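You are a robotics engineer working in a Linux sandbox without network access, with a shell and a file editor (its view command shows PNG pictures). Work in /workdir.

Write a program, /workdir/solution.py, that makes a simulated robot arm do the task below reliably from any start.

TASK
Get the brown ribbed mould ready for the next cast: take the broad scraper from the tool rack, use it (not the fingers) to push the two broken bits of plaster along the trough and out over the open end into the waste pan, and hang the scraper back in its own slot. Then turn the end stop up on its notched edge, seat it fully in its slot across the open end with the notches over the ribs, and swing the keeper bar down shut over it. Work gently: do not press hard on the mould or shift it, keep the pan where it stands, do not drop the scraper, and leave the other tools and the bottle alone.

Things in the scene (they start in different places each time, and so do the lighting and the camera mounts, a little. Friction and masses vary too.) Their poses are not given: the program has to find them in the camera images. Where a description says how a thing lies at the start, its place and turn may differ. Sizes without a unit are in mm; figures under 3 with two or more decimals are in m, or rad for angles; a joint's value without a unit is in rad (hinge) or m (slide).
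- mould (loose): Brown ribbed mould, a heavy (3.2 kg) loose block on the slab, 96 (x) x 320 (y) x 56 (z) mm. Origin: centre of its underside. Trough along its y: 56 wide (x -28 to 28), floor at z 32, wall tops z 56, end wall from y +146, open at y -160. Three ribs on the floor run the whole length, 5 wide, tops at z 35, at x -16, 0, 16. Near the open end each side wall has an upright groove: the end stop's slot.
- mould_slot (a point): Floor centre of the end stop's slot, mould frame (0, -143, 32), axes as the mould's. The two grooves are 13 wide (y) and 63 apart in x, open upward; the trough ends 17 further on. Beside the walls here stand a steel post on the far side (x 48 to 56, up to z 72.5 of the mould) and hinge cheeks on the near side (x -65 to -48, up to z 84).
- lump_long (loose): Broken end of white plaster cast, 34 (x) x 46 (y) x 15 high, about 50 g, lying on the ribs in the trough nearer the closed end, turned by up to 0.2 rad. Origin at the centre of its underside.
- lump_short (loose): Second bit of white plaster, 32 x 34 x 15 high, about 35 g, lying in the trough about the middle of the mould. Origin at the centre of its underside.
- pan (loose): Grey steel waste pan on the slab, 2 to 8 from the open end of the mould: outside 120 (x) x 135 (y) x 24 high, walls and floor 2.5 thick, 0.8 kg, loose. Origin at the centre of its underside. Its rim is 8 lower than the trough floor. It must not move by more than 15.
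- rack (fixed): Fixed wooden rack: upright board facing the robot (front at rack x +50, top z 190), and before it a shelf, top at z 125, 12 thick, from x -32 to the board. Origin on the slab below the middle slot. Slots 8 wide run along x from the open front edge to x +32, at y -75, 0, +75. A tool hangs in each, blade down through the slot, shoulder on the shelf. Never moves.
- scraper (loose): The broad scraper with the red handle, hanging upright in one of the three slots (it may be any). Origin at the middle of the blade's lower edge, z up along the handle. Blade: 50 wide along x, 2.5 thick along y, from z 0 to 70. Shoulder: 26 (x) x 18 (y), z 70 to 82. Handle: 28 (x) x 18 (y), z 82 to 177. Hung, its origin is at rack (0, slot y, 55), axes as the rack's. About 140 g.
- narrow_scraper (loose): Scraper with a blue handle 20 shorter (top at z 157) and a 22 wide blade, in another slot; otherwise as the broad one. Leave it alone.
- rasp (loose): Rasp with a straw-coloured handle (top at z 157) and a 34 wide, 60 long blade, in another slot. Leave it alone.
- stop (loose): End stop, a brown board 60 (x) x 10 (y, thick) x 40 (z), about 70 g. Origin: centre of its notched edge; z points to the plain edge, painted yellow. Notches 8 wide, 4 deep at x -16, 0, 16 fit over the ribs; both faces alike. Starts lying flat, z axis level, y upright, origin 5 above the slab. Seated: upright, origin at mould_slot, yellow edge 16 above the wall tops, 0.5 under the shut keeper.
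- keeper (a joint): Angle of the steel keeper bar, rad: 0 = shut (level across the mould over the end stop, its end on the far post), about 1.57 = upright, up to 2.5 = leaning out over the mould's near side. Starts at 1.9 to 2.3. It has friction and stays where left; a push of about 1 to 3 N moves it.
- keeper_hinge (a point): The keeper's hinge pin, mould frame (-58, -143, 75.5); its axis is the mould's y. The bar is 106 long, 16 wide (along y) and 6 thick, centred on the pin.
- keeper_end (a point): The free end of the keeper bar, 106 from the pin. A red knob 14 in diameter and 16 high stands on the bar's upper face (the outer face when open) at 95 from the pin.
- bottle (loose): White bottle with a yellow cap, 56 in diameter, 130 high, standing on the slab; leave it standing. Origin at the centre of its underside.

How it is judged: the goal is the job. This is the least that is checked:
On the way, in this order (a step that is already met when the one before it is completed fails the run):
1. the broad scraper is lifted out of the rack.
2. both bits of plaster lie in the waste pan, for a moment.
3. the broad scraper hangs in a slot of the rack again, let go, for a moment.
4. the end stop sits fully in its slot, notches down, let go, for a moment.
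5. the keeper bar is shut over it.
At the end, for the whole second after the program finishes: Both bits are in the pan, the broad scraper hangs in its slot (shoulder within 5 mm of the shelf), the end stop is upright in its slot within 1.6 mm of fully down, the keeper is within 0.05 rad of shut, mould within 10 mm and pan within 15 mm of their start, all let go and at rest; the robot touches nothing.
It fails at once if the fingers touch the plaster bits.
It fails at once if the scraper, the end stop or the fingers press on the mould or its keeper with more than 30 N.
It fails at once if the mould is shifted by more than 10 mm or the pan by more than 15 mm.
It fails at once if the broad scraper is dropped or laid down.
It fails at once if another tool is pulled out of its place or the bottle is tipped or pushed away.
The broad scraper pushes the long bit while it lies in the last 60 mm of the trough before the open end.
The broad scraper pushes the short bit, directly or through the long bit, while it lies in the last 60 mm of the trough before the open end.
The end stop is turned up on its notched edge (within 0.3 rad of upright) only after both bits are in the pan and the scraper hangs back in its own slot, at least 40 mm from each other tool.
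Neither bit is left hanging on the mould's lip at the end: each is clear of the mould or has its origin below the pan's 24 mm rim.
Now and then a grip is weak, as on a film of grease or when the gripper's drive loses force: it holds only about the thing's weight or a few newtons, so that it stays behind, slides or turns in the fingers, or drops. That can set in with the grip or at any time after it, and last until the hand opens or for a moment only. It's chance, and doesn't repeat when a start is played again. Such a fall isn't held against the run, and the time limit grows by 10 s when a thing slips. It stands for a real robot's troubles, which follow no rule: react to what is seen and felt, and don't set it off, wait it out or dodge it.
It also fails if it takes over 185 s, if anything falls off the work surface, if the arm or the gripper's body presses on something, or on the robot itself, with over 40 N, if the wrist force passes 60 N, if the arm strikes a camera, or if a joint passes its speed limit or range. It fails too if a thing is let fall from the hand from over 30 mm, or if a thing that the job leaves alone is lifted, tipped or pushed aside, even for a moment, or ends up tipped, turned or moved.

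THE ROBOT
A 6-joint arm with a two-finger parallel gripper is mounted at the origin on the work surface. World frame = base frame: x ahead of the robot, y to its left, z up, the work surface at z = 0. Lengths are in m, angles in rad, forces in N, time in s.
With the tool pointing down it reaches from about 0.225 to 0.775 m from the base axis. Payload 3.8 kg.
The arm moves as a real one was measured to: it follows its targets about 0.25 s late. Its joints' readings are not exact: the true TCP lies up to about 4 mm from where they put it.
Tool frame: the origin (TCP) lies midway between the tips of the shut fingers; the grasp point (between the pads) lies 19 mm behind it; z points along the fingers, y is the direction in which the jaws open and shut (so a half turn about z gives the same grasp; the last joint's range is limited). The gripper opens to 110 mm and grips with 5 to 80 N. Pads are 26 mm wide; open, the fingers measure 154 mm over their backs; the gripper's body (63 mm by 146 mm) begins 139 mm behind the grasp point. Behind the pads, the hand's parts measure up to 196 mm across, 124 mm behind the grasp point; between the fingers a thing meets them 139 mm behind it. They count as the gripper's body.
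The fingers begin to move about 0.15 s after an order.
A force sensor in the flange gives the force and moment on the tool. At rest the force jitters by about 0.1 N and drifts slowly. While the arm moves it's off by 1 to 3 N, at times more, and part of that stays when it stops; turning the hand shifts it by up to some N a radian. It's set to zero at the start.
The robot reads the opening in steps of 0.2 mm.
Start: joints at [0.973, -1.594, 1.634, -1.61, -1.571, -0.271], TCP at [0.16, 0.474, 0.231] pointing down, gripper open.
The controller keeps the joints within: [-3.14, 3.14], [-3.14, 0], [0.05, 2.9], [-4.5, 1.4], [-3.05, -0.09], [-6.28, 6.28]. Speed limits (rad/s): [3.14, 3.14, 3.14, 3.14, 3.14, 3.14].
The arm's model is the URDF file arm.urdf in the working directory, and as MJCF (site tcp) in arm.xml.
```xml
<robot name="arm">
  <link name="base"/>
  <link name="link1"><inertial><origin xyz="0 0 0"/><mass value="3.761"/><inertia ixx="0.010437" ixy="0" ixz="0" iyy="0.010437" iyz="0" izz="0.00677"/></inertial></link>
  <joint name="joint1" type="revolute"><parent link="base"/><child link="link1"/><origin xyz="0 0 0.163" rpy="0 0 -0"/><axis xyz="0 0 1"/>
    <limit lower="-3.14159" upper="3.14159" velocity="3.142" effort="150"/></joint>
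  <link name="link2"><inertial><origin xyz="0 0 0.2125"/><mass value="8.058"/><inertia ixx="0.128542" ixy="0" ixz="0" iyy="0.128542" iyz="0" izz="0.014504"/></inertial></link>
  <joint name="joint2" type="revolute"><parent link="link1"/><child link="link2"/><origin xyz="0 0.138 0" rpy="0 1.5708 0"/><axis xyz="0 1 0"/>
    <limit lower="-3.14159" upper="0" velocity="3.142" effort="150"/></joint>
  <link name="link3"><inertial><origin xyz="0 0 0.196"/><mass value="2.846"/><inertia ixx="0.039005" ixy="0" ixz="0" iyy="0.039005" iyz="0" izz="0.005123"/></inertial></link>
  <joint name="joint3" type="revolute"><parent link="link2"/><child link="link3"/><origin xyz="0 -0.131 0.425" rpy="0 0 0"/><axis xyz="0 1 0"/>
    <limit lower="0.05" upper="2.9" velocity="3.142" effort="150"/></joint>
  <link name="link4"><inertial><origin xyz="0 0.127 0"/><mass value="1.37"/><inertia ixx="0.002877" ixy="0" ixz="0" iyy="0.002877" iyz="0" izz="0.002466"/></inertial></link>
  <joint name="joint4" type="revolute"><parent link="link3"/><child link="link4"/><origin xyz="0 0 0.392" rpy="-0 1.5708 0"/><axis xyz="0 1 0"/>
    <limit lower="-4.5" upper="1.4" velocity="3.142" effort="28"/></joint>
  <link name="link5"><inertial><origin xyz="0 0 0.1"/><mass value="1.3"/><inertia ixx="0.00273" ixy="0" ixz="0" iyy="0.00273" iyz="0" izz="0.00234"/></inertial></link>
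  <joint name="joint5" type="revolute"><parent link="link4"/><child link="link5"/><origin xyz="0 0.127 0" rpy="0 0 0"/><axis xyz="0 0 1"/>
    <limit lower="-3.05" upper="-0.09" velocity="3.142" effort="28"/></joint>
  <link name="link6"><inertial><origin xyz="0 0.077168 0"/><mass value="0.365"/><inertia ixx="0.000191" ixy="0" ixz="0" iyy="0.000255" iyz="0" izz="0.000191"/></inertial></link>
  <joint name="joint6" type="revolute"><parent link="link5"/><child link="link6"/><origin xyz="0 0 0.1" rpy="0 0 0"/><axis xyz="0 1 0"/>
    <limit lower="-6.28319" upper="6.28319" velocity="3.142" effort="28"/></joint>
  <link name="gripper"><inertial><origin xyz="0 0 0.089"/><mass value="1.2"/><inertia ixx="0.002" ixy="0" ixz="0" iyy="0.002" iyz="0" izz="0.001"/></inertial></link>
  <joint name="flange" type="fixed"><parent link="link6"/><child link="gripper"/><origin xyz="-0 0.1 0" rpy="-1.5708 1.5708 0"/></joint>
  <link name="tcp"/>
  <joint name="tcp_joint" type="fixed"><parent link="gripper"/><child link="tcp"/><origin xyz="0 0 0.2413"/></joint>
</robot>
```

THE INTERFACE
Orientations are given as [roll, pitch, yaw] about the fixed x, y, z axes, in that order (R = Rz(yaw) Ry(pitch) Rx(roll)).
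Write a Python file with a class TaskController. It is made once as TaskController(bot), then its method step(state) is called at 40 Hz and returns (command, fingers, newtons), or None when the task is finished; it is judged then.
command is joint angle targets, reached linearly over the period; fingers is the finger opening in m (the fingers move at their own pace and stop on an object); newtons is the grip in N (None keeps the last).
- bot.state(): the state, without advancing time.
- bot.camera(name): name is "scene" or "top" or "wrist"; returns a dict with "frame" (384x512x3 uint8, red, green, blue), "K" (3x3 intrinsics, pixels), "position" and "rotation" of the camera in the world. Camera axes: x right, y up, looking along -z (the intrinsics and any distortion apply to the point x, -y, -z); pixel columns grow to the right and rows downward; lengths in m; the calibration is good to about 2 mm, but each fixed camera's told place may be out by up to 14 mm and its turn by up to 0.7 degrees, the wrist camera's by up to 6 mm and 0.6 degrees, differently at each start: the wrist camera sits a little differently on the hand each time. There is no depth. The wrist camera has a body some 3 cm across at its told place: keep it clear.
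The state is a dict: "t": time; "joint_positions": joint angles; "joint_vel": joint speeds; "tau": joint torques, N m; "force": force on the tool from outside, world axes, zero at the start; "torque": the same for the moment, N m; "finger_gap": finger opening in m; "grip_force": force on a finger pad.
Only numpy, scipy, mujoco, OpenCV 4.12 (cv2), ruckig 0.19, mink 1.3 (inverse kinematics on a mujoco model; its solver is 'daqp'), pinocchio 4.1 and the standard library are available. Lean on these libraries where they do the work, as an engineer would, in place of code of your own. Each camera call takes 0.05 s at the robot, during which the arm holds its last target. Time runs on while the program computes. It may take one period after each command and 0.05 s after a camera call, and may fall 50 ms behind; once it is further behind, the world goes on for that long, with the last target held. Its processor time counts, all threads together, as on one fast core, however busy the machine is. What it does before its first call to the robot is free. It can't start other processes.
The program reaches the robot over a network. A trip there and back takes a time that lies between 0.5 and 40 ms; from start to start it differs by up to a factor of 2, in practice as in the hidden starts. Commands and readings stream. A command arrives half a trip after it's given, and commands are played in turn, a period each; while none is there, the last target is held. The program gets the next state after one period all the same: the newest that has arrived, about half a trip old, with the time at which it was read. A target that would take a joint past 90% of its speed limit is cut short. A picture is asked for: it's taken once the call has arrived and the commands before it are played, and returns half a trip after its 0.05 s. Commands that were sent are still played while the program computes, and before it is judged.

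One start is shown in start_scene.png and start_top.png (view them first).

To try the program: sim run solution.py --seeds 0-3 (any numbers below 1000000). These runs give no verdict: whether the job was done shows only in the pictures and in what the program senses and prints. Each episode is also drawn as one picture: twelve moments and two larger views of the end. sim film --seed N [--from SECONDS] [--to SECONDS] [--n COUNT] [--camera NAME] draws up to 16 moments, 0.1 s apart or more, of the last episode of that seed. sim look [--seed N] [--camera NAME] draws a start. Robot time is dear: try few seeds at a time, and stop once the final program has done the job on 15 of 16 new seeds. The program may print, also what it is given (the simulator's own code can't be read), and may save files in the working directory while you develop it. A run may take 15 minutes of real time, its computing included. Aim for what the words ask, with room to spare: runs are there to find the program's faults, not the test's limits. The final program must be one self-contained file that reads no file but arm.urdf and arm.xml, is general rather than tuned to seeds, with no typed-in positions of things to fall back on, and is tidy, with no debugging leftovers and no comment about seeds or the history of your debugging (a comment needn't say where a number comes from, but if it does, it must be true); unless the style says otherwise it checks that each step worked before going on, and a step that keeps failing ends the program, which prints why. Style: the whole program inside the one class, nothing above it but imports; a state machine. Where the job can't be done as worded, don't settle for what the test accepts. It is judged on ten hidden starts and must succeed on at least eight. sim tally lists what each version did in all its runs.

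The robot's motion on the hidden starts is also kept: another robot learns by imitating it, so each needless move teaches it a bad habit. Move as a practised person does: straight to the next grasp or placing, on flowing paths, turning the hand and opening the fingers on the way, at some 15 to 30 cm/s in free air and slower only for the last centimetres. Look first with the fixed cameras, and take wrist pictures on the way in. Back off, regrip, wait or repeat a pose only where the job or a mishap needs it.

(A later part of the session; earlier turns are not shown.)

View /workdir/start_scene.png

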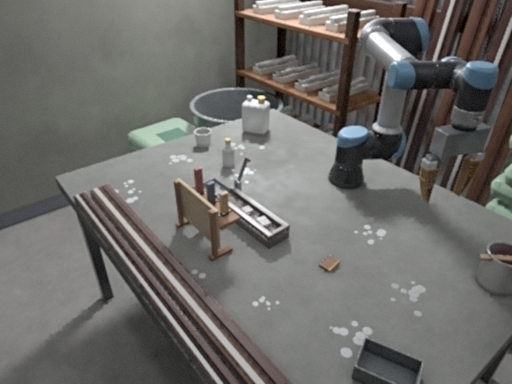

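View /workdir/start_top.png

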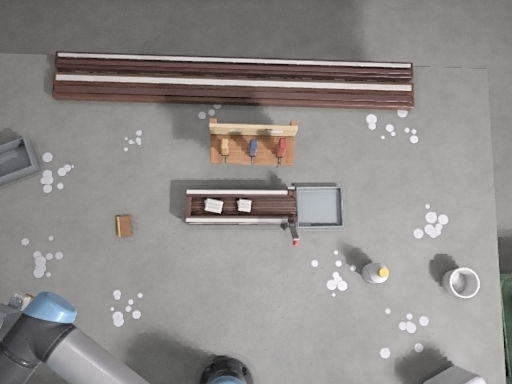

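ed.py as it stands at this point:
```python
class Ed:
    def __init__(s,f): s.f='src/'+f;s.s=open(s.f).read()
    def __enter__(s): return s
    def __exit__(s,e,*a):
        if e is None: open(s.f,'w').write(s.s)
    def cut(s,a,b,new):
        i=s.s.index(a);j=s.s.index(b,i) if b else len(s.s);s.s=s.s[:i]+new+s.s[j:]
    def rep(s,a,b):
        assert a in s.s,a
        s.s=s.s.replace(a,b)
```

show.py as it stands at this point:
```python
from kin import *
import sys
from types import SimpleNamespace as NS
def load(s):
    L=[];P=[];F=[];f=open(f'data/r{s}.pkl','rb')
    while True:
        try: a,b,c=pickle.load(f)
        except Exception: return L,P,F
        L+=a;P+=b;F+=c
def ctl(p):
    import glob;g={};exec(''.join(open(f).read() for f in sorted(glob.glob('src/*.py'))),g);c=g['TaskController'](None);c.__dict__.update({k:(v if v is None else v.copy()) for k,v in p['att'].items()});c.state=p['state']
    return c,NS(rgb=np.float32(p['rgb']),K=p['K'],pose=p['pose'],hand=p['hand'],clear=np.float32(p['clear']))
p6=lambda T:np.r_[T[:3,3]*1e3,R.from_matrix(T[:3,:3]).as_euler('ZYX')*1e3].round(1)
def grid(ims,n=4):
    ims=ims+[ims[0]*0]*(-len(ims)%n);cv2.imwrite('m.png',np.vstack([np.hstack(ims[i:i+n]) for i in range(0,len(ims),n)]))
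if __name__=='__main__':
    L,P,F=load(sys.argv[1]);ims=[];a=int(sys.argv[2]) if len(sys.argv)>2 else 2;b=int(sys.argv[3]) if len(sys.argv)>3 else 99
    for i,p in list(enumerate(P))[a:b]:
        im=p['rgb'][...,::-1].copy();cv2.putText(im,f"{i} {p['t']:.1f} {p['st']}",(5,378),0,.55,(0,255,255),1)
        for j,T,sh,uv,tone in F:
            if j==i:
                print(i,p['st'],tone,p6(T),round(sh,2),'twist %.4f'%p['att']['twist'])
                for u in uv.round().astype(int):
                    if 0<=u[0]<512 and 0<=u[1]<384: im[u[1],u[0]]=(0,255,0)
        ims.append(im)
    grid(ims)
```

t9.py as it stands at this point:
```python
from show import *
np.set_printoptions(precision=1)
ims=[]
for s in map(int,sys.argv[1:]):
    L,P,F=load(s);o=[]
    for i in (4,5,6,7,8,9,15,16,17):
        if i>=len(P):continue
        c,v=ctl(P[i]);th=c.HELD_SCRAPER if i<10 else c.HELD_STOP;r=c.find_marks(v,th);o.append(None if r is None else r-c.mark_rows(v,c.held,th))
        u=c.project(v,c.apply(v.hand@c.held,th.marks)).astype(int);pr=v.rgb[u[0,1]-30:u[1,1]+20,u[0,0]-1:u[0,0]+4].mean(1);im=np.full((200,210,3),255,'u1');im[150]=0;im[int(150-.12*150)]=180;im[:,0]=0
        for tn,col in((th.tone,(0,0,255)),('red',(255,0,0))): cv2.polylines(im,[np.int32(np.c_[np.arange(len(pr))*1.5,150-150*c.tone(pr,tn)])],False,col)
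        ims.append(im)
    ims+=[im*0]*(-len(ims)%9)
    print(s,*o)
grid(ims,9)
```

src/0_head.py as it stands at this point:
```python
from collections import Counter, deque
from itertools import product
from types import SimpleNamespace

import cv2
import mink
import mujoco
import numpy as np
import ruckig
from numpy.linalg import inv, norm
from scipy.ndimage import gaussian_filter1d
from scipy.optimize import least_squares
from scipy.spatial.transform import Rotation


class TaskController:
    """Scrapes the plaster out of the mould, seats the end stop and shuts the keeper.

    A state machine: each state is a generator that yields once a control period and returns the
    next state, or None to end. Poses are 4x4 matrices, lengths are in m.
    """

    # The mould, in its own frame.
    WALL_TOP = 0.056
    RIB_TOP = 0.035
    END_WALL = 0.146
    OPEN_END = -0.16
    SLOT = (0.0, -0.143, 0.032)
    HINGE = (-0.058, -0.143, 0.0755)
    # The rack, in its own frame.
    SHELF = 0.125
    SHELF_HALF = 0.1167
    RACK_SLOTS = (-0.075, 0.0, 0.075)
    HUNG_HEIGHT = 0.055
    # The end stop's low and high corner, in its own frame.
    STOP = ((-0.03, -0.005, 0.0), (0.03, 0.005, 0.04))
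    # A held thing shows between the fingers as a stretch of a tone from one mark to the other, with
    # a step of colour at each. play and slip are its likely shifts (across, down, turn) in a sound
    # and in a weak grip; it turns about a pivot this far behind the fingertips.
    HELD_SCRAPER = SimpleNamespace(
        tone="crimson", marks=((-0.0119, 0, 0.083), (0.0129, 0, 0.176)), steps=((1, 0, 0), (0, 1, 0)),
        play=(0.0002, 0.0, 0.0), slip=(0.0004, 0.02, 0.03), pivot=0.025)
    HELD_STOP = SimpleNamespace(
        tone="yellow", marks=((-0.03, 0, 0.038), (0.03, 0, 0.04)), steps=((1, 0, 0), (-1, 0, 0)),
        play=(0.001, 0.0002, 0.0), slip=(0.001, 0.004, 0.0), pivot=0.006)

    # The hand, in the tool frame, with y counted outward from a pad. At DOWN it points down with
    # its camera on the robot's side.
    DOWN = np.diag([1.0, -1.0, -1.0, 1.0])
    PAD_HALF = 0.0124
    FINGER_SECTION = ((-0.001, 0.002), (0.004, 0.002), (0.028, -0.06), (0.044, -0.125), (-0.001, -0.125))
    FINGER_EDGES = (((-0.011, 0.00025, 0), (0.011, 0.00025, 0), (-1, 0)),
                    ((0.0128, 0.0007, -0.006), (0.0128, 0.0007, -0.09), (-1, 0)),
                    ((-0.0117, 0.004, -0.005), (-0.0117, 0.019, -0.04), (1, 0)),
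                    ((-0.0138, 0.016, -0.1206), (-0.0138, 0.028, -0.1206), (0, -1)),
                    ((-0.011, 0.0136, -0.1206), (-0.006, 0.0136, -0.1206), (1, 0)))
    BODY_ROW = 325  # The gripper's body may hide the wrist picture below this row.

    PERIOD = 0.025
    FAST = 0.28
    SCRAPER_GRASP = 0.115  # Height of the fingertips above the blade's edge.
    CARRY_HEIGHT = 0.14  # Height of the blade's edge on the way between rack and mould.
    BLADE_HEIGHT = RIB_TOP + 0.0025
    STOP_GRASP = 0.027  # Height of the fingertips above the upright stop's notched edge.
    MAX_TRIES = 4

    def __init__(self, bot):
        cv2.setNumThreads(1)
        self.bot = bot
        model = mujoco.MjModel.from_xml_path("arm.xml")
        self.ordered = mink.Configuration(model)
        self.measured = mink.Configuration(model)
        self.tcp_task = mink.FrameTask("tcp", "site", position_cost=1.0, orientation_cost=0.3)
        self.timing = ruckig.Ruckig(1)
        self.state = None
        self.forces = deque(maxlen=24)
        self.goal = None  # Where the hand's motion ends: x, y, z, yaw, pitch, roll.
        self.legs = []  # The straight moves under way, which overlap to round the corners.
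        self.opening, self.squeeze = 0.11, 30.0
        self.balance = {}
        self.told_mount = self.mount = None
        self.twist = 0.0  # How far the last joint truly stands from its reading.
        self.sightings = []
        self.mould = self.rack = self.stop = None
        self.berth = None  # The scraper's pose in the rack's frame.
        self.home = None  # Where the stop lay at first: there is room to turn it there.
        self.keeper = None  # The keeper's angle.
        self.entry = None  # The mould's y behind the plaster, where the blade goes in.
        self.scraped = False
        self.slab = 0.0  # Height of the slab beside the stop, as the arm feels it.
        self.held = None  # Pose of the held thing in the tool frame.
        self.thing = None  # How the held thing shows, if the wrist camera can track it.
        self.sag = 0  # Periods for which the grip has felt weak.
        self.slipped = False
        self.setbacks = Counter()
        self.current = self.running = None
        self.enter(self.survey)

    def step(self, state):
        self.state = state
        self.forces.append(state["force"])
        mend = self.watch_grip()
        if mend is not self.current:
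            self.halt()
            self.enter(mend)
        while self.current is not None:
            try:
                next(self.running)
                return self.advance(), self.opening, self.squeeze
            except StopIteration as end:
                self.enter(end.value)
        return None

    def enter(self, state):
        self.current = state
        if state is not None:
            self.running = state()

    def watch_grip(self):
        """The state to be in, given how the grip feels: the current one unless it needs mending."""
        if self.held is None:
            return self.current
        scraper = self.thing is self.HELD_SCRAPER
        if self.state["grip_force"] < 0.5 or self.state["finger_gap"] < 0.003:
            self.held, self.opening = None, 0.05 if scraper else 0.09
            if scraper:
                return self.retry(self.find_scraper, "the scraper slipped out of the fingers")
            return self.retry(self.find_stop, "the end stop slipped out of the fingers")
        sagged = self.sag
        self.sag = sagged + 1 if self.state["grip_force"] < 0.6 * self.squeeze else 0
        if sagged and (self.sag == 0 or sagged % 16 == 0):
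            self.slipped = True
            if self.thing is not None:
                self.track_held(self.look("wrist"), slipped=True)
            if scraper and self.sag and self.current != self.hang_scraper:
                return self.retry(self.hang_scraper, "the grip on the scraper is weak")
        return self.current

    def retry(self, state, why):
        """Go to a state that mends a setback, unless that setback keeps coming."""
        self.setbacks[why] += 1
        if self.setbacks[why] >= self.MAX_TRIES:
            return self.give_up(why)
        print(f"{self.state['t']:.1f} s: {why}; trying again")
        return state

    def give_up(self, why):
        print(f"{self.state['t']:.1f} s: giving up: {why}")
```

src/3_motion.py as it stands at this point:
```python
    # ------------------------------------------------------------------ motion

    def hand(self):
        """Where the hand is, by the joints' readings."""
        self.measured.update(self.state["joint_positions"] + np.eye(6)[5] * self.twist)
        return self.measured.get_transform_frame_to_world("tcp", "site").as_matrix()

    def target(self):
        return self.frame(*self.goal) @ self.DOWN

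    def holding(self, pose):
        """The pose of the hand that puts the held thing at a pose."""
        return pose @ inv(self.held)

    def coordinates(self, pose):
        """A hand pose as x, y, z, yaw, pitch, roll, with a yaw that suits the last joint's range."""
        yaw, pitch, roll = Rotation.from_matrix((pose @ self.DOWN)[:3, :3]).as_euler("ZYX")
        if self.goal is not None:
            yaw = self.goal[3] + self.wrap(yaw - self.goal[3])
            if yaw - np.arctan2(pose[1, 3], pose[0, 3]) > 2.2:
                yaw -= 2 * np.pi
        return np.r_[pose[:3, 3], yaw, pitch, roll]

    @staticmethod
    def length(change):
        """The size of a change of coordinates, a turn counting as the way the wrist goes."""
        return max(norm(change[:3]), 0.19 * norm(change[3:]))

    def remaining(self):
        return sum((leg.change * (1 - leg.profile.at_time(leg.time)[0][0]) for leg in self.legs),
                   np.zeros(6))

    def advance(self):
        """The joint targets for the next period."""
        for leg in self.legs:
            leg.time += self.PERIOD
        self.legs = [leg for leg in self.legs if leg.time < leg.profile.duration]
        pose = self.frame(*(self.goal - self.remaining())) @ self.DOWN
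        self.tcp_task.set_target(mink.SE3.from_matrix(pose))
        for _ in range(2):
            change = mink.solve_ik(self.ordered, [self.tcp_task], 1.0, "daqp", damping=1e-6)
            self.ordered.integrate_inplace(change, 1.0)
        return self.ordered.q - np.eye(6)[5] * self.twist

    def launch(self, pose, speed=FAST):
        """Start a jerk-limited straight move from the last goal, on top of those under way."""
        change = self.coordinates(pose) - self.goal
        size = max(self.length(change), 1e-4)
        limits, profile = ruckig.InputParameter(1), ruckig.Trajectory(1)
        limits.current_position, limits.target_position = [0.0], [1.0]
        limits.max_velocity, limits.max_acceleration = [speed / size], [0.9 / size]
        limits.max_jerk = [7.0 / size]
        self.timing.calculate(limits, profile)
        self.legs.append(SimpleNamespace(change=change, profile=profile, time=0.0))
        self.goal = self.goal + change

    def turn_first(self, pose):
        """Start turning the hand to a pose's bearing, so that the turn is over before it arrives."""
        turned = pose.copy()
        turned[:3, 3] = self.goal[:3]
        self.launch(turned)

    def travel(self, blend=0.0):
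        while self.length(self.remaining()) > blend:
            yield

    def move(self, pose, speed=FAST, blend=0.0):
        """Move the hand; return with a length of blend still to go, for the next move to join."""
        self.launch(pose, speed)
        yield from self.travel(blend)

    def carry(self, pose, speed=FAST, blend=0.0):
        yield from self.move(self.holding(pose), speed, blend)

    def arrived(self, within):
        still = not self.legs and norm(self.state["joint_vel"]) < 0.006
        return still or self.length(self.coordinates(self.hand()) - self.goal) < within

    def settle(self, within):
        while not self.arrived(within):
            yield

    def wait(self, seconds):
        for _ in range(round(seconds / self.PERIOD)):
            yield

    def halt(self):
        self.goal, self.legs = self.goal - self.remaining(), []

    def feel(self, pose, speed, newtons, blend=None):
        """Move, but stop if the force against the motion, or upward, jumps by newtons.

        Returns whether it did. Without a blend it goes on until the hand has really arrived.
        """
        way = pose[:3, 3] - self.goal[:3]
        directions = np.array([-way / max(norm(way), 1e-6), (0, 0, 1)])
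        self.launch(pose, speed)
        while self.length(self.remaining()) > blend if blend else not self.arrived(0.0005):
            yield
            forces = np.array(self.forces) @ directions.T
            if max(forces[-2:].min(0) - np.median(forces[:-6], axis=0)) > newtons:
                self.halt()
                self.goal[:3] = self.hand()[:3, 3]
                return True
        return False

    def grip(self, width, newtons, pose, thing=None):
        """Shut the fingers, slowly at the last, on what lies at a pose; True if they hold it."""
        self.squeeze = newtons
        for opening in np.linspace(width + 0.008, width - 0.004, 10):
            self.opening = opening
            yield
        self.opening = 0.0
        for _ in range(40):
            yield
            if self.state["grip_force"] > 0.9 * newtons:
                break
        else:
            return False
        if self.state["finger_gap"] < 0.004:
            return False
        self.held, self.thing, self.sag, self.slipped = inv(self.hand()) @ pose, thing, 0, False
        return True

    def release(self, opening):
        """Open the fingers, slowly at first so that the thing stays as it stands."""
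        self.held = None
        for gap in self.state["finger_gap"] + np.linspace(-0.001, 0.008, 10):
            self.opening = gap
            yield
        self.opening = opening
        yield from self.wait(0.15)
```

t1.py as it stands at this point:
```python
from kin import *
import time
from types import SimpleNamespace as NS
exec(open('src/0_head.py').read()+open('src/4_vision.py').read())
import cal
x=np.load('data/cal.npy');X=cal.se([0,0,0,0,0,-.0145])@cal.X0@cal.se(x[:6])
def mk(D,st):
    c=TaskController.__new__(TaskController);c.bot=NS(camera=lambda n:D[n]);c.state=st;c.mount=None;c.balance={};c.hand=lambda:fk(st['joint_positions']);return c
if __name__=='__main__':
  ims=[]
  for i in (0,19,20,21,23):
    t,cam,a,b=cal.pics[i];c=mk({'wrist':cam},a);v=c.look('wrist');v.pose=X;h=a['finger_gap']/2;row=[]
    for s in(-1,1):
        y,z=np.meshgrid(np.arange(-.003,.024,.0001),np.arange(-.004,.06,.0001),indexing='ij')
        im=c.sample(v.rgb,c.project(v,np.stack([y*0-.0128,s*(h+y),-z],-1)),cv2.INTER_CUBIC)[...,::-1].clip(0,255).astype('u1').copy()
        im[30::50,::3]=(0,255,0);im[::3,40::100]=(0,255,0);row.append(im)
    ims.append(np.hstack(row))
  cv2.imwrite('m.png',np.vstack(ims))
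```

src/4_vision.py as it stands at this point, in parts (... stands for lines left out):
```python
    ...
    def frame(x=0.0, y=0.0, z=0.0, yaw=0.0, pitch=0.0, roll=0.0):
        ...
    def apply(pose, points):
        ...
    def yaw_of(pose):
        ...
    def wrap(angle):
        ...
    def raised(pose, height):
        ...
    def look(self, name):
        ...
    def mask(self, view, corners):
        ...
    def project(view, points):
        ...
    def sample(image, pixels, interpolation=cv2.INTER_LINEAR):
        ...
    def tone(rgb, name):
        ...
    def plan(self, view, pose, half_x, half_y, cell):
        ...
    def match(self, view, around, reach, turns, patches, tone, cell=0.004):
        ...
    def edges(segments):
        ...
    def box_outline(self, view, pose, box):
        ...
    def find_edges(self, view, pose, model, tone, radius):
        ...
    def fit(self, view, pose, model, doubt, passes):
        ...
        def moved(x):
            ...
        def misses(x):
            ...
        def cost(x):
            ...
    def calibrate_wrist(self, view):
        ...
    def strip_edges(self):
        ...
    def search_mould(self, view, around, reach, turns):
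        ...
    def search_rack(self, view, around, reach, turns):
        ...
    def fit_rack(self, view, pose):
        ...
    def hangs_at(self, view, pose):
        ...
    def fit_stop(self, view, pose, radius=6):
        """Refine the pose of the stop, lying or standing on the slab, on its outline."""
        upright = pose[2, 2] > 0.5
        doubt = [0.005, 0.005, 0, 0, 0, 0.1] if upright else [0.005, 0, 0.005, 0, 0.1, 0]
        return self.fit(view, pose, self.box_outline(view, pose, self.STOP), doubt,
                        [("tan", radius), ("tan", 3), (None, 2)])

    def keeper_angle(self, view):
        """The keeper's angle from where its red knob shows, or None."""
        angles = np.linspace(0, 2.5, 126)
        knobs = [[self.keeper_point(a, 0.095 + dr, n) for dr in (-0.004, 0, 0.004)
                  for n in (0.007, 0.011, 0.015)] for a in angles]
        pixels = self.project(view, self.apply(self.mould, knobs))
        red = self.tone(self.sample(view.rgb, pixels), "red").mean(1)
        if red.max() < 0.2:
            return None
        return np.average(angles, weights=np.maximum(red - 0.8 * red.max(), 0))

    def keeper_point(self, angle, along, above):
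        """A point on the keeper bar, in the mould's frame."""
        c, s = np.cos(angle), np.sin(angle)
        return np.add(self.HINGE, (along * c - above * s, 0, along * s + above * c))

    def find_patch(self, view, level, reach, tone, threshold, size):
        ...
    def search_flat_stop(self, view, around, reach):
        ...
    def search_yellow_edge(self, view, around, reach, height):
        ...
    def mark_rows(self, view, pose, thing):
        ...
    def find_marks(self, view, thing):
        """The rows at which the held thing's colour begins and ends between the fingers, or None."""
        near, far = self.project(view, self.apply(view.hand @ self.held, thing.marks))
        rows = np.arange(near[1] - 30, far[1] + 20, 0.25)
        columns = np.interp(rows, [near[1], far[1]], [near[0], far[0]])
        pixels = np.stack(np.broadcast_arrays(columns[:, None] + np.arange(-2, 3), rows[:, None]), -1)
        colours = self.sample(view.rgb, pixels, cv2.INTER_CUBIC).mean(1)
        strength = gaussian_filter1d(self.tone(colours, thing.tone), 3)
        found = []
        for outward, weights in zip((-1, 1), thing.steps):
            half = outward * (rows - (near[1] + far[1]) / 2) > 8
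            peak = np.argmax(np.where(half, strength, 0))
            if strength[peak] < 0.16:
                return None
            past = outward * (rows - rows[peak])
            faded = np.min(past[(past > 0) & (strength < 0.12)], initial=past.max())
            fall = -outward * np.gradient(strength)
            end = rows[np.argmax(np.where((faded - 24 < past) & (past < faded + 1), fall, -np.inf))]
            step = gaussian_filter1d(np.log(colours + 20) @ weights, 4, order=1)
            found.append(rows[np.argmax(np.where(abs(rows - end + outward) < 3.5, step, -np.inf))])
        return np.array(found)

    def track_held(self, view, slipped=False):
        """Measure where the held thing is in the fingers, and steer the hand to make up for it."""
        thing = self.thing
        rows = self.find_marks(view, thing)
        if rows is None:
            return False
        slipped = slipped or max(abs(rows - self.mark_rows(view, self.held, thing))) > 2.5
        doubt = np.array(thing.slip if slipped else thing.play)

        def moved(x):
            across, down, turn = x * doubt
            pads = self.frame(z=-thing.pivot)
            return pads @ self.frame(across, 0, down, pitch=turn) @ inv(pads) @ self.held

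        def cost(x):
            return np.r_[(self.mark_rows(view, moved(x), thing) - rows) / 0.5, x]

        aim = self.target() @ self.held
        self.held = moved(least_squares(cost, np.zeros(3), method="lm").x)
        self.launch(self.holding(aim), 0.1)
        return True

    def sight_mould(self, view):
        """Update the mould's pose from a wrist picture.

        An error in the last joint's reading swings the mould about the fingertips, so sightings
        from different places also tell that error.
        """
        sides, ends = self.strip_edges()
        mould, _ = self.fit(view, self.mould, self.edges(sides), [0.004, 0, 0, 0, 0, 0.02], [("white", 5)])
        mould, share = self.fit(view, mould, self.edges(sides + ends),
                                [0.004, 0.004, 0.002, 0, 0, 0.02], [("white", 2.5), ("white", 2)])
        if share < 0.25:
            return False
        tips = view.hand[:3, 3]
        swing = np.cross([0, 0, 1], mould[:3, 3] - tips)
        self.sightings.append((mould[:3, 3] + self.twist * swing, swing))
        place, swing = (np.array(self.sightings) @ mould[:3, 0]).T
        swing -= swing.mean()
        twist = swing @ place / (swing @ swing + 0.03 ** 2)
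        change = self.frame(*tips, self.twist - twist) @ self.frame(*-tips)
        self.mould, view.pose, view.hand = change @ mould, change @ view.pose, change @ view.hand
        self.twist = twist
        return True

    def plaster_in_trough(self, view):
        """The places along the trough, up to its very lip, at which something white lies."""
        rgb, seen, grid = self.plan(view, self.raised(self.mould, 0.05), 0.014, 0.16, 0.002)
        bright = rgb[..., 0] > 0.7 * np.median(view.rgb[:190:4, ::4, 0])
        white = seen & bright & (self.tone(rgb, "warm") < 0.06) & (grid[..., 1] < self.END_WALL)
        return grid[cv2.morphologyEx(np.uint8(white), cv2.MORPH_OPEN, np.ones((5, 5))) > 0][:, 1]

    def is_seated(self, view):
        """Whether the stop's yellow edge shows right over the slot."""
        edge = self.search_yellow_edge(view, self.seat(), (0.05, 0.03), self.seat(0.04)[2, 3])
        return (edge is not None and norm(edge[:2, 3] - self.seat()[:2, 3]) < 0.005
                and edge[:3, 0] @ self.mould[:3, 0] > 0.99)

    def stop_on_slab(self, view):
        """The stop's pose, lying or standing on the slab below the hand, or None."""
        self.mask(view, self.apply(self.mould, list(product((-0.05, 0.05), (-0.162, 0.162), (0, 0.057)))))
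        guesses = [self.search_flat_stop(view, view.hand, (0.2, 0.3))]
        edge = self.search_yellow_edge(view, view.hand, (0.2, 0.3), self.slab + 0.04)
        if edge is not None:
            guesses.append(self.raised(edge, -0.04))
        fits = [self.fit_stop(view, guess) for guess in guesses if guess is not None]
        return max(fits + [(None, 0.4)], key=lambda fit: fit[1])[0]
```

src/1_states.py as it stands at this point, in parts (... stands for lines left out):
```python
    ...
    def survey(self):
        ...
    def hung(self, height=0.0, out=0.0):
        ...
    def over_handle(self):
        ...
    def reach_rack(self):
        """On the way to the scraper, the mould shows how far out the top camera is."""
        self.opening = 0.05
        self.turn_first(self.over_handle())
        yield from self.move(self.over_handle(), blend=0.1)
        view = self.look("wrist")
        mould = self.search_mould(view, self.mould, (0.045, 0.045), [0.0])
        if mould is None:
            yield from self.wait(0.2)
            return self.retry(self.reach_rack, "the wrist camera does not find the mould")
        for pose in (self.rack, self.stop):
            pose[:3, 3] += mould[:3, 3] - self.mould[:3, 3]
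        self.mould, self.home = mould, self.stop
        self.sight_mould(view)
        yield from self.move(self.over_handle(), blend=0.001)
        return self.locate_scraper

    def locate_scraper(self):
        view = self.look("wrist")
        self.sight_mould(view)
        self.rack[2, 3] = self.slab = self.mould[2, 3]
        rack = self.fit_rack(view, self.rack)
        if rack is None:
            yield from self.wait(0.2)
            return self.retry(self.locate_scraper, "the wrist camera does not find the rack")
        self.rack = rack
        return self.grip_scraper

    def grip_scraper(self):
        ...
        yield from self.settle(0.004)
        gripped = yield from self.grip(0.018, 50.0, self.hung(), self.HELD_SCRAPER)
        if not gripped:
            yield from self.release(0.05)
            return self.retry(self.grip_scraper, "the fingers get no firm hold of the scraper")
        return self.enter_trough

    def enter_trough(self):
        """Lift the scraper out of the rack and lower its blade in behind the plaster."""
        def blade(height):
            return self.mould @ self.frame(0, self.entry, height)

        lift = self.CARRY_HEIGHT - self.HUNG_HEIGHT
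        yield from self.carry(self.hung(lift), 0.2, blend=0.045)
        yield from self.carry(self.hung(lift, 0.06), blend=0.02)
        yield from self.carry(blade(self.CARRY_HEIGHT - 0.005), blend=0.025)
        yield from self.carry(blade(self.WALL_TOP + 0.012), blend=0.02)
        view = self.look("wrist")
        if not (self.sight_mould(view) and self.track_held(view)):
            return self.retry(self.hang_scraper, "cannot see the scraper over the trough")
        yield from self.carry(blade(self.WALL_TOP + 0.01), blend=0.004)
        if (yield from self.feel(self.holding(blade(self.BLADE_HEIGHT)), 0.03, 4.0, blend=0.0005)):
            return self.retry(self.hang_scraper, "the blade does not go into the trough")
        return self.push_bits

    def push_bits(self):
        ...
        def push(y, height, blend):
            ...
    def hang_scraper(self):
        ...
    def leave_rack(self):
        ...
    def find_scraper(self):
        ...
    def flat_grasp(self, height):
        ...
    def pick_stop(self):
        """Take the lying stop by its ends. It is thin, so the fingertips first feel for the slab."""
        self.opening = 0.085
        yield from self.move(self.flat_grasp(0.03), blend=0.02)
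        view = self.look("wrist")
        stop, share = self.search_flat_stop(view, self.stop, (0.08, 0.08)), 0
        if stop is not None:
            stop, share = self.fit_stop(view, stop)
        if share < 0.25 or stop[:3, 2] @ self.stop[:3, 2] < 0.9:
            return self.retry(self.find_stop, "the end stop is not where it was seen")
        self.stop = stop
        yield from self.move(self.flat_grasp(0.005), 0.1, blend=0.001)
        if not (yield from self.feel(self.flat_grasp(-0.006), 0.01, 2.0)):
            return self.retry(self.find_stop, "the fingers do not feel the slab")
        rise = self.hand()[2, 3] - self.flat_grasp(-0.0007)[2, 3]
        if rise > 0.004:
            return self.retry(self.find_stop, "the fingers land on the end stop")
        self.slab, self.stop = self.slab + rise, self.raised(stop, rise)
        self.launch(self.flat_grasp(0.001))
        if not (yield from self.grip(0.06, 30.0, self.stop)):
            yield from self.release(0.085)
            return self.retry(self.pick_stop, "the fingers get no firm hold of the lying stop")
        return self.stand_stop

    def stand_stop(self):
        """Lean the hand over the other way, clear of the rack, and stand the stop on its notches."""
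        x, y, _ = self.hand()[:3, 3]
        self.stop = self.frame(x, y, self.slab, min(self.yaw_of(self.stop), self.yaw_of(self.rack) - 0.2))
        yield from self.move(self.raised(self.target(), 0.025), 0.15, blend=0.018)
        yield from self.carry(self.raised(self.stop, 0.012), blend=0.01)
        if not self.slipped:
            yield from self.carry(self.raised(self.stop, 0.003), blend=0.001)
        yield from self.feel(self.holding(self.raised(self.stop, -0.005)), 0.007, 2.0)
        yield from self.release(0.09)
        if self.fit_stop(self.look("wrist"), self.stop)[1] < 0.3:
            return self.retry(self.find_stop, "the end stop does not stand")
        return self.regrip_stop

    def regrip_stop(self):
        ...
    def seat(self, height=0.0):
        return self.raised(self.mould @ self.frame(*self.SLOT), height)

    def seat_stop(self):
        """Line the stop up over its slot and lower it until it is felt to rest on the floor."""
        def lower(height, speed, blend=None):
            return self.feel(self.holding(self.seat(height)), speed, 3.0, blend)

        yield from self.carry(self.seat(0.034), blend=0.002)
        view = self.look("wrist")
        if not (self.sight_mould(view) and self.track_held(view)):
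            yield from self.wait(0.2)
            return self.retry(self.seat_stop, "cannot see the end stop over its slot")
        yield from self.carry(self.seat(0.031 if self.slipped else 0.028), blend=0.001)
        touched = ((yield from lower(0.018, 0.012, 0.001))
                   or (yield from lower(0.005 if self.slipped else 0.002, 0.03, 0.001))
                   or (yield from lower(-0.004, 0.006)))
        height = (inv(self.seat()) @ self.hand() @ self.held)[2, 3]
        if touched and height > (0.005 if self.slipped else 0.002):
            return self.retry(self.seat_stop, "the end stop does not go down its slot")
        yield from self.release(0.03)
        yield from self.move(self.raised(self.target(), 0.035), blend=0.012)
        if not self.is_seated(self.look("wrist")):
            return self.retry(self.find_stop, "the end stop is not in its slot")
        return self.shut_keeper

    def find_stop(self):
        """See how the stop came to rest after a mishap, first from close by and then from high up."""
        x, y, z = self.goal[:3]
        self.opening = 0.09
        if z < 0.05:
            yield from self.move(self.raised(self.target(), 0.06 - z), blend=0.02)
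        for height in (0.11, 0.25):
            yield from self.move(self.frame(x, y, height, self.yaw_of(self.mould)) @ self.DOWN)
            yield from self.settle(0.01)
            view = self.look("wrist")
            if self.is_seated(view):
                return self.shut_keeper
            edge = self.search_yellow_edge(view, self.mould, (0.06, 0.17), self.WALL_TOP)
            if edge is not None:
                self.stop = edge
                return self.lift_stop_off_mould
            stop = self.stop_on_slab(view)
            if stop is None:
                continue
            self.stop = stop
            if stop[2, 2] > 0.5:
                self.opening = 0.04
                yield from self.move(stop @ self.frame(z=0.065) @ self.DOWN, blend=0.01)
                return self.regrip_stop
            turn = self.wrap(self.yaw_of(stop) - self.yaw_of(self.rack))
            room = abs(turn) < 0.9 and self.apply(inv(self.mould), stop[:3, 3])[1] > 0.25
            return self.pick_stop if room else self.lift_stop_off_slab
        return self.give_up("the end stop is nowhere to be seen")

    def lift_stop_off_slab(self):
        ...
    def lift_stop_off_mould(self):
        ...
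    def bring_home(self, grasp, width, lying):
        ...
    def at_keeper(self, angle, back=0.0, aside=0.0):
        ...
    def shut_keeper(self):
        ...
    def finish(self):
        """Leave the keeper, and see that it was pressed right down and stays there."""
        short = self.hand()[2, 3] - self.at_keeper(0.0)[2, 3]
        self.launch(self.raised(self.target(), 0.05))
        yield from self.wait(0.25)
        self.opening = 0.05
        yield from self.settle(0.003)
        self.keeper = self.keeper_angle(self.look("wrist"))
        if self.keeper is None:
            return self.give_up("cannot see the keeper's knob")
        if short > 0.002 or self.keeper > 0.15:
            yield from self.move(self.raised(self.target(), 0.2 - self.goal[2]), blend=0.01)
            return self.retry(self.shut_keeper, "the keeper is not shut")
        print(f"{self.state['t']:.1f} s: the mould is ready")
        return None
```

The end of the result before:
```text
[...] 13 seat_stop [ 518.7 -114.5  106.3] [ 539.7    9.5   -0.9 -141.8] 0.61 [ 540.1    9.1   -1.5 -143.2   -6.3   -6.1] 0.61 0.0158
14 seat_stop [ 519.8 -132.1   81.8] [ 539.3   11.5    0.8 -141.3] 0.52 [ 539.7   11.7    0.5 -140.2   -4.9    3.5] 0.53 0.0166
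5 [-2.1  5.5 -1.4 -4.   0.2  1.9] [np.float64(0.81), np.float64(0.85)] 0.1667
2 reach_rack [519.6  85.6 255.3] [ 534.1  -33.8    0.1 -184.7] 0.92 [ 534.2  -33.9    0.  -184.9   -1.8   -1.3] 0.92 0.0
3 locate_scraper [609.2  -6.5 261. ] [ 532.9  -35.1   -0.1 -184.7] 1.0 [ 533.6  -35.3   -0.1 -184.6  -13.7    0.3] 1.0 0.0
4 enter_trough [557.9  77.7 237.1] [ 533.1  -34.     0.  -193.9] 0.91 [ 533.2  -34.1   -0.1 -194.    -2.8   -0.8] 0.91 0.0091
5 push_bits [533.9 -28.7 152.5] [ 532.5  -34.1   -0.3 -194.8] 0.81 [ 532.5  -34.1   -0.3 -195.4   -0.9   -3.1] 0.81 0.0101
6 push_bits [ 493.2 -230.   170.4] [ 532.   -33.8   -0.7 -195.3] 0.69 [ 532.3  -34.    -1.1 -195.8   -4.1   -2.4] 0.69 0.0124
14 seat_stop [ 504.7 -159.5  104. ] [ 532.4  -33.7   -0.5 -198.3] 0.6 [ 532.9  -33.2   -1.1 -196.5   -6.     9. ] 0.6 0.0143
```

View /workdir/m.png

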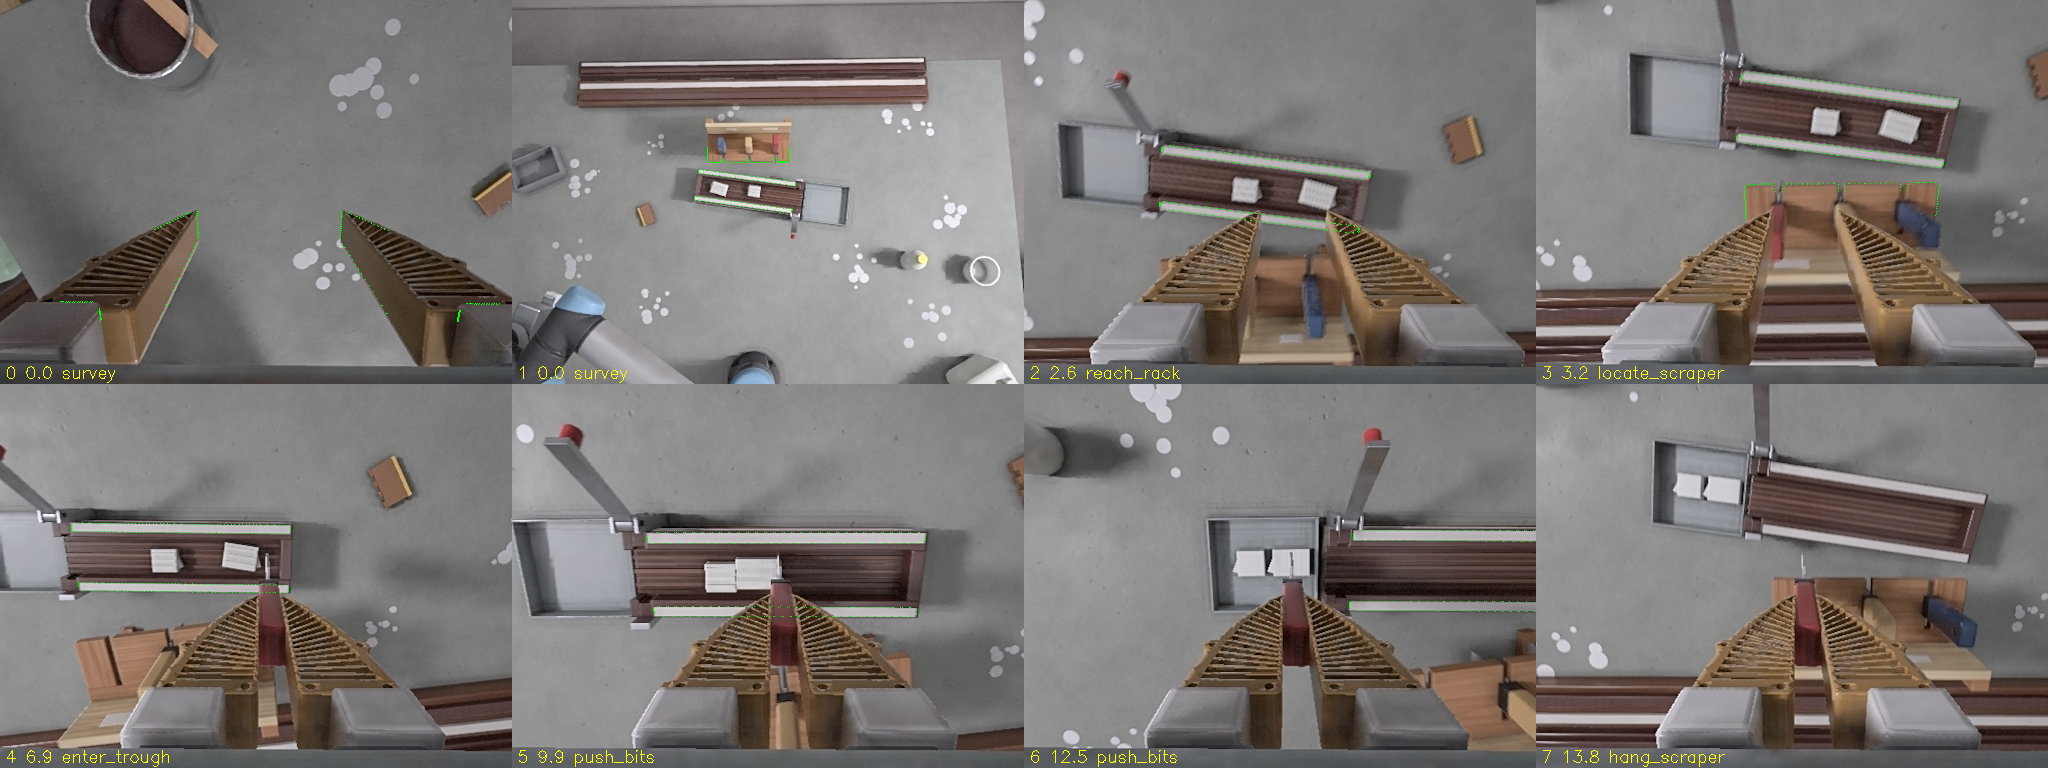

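```bash
cd /workdir; python - <<'E'
from ed import Ed
with Ed('0_head.py') as e:
    e.rep("        self.twist = 0.0  # How far the last joint truly stands from its reading.\n","        self.twist = self.TWIST\n")
    e.rep("    BODY_ROW","    TWIST = 0.016  # How far the last joint stands from its reading, in rad; refined during the job.\n    BODY_ROW")
with Ed('3_motion.py') as e:
    e.rep("    def target(self):",'''    def hand_velocity(self):
        """The fingertips' velocity in the tool frame."""
        self.measured.update(self.state["joint_positions"])
        return self.measured.get_frame_jacobian("tcp", "site")[:3] @ self.state["joint_vel"]

    def target(self):''')
with Ed('4_vision.py') as e:
    e.rep("np.gradient(strength)","np.gradient(np.maximum(strength, 0.08))")
    e.rep("abs(rows - end + outward) < 3.5","abs(rows - end + outward / 2) < 3")
    e.rep("""        slipped = slipped or max(abs(rows - self.mark_rows(view, self.held, thing))) > 2.5
""","""        near, far = rows - self.mark_rows(view, self.held, thing)
        slipped = slipped or abs(near) > 3.5 or far < -2.5
        self.slipped |= slipped
""")
    e.cut("        self.sightings.append(","        change = self.frame(*tips",'''        blur = np.hypot(0.0005, 0.012 * norm(self.hand_velocity()[::2]))
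        self.sightings.append((mould[:3, 3] + self.twist * swing, swing, blur))
        across = mould[:3, 0]
        rows = np.array([np.array([1, lever @ across, place @ across]) / error
                         for place, lever, error in self.sightings] + [np.array([0, 1, self.TWIST]) / 0.005])
        twist = np.linalg.lstsq(rows[:, :2], rows[:, 2], rcond=None)[0][1]
''')
    e.rep("""        from different places also tell that error.
""","""        from different places also tell that error. Those blurred by speed count for less.
""")
    e.cut("    def keeper_angle","    def keeper_point",'''    def keeper_angle(self, view):
        """The keeper's angle from where its red knob shows, or None."""
        angles = np.linspace(0, 2.5, 251)
        arc = self.project(view, self.apply(self.mould, [self.keeper_point(a, 0.095, 0.012) for a in angles]))
        red = np.uint8((self.tone(view.rgb, "crimson") > 0.3) & (view.clear > 0))
        _, _, stats, centres = cv2.connectedComponentsWithStats(red)
        centres = centres[1:][stats[1:, cv2.CC_STAT_AREA] > 4]
        misses = norm(arc[:, None] - centres, axis=2).min(1, initial=np.inf)
        return angles[misses.argmin()] if misses.min() < 6 else None

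''')
    e.cut("    def is_seated","    def stop_on_slab",'''    def stands_at(self, view, pose):
        """Whether both ends of the yellow edge show within 4 mm of where they would at a pose."""
        near = list(product((-0.003, 0, 0.003), repeat=3))
        ends = self.apply(pose, np.add([[(-0.026, 0, 0.04)], [(0.026, 0, 0.04)]], near))
        return self.tone(self.sample(view.rgb, self.project(view, ends)), "yellow").max(1).min() > 0.16

''')
with Ed('1_states.py') as e:
    e.cut("    def locate_scraper","    def enter_trough",'''    def sight_rack(self):
        view = self.look("wrist")
        self.sight_mould(view)
        self.rack[2, 3] = self.mould[2, 3]
        rack = self.fit_rack(view, self.rack)
        if rack is not None:
            self.rack = rack
        return rack is not None

    def grip_scraper(self):
        self.opening = 0.05
        yield from self.move(self.hung(self.SCRAPER_GRASP) @ self.DOWN, 0.2)
        yield from self.settle(0.005)
        if not self.sight_rack():
            return self.retry(self.grip_scraper, "the wrist camera does not find the rack")
        self.launch(self.hung(self.SCRAPER_GRASP) @ self.DOWN)
        if not (yield from self.grip(0.018, 50.0, self.hung(), self.HELD_SCRAPER)):
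            yield from self.release(0.05)
            return self.retry(self.grip_scraper, "the fingers get no firm hold of the scraper")
        return self.enter_trough

''')
    e.rep("        return self.locate_scraper\n","        self.sight_rack()\n        return self.grip_scraper\n")
    e.rep("""blade(self.WALL_TOP + 0.012), blend=0.02)
""","""blade(self.WALL_TOP + 0.008))
        yield from self.settle(0.007)
""")
    e.rep("""        yield from self.carry(blade(self.WALL_TOP + 0.01), blend=0.004)
""","""        self.launch(self.holding(blade(self.WALL_TOP + 0.008)))
""")
    e.rep("""        view = self.look("wrist")
        self.sight_mould(view)
        self.scraped = len(self.plaster_in_trough(view)) == 0""","""        self.scraped = len(self.plaster_in_trough(self.look("wrist"))) == 0""")
    e.rep("""        self.slab, self.stop = self.slab + rise, self.raised(stop, rise)
        self.launch(self.flat_grasp(0.001))
""","""        self.slab += rise
        yield from self.move(self.flat_grasp(0.001), blend=0.0005)
        self.stop, _ = self.fit_stop(self.look("wrist"), self.raised(stop, rise))
""")
    e.rep("""self.flat_grasp(0.03), blend=0.02)""","""self.flat_grasp(0.025), blend=0.004)""")
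    e.rep("""        if self.fit_stop(self.look("wrist"), self.stop)[1] < 0.3:""","""        if not self.stands_at(self.look("wrist"), self.stop):""")
    e.rep("""self.seat(0.034), blend=0.002)
""","""self.seat(0.032 if self.slipped else 0.029))
        yield from self.settle(0.003)
""")
    e.rep("""        yield from self.carry(self.seat(0.031 if self.slipped else 0.028), blend=0.001)
""","""        self.launch(self.holding(self.seat(0.029)))
""")
    e.rep("""self.is_seated(self.look("wrist"))""","""self.stands_at(self.look("wrist"), self.seat())""")
    e.rep("self.is_seated(view)","self.stands_at(view, self.seat())")
    e.rep("""        self.launch(self.raised(self.target(), 0.05))
        yield from self.wait(0.25)
        self.opening = 0.05
""","""        yield from self.move(self.raised(self.target(), 0.05), blend=0.035)
        self.launch(self.raised(self.at_keeper(0.0, -0.04, 0.09), 0.07))
        self.opening = 0.11
""")
    e.rep("""            yield from self.move(self.raised(self.target(), 0.2 - self.goal[2]), blend=0.01)
            return self.retry(self.shut_keeper""","""            return self.retry(self.shut_keeper""")
E
cat > t14.py <<'E'
from show import *
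for s in (3,5,6,11):
    L,P,F=load(s);o=[]
    for i,p in enumerate(P):
        c,v=ctl(p)
        if i==1: c.mould=[f for f in F if f[0]==1][1][1];o.append(c.keeper_angle(v))
        if c.held is not None and p['st'] not in('stand_stop',):
            th=c.HELD_STOP if 'stop' in p['st'] else c.HELD_SCRAPER;r=c.find_marks(v,th);o.append(None if r is None else (r-c.mark_rows(v,c.held,th)).round(1))
        if p['st']=='stand_stop':o.append(c.stands_at(v,c.stop))
        if p['st']=='seat_stop' and c.held is None:o.append(c.stands_at(v,c.seat()))
        if p['st'] in('finish','push_bits'):o.append(c.keeper_angle(v))
    print(s,*o)
# where would the knob show after the retreat?
for back,aside,up,gap in((-.04,.09,.07,.11),(0,.05,.07,.11),(0,.06,.08,.11)):
    v.hand=c.raised(c.at_keeper(0,back,aside),up);v.pose=v.hand@c.mount;print(c.project(v,c.apply(c.mould,[c.keeper_point(a,.095,.012) for a in(0,.1,.6)])).round(1).tolist(),c.project(v,c.apply(v.hand,[(-.013,gap/2,0),(.013,gap/2,0)])).round(1).tolist())
E
python t14.py; python t9.py 2 4 7 8 10
```

```text
3 2.04 [1.2 0.9] [0.8 1.3] 2.06 [0.5 0.9] 2.05 [0.5 0.9] False [-0.8 -0.6] True 0.02 0.03 0.03 0.02
5 2.07 [0.  1.1] [-0.2  0.3] 2.11 [-0.2  0.5] 2.11 [-1.2 -1. ] [-0.2  0.1] True [-1.5 -1.2] True 0.0 0.0 0.0 0.0
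6 1.93 [1.5 1.1] [1.  0.4] 1.95 [1.  0.8] 1.95 [0.8 3.8] True [-2.5  0.2] True 0.04 0.04 0.04 0.04
11 2.19 [-0.2 -1.5] [ 0.5 -0.4] None [-1.  -0.1] 2.29 [-1.   0.4] True [-0.2  0.2] [-0.5  1. ] True 0.01 0.01 0.01 0.01
[[174.2, 197.7], [171.4, 198.7], [154.4, 186.5]] [[197.4, 208.6], [199.0, 240.2]]
[[216.9, 236.5], [215.5, 238.7], [207.3, 234.4]] [[197.4, 208.6], [199.0, 240.2]]
[[208.5, 232.7], [206.9, 234.7], [197.5, 229.9]] [[197.4, 208.6], [199.0, 240.2]]
2 [-0.2  1. ] [-0.2  0.8] [ 0.2 -1. ] [0.5 0. ] [0.5 0. ] [0.  1.3] [-1.   0.3] [-0.5  0. ] [0.  0.8]
4 [0.2 0.7] [0.2 0.7] [ 0.5 -0.3] [0.2 0.7] [0.2 0.7] [0.2 0.9] [-0.2  0.4] None None
7 [ 0.2 -0.5] [-0.8 -5. ] [-1.8 -3.7] [-1.5 -3. ] [-1.5 -3. ] [-1.5 -3.7] [-2.2 -0.1] [-3.  -2.4] [-3.  -2.4]
8 [-0.5 -0.9] [-1.  -1.4] [-1.  -1.4] [-0.8 -0.2] [-0.8 -0.2] [-0.8 -0.7] [-2.   0.2] [-0.5 -0.1] [-0.5  0.4]
10 [-0.2  0. ] [ 0. -2.] [-0.2 -2.5] [ 0.  -2.5] [ 0.  -2.5] [ 0.  -1.7] None None None
```

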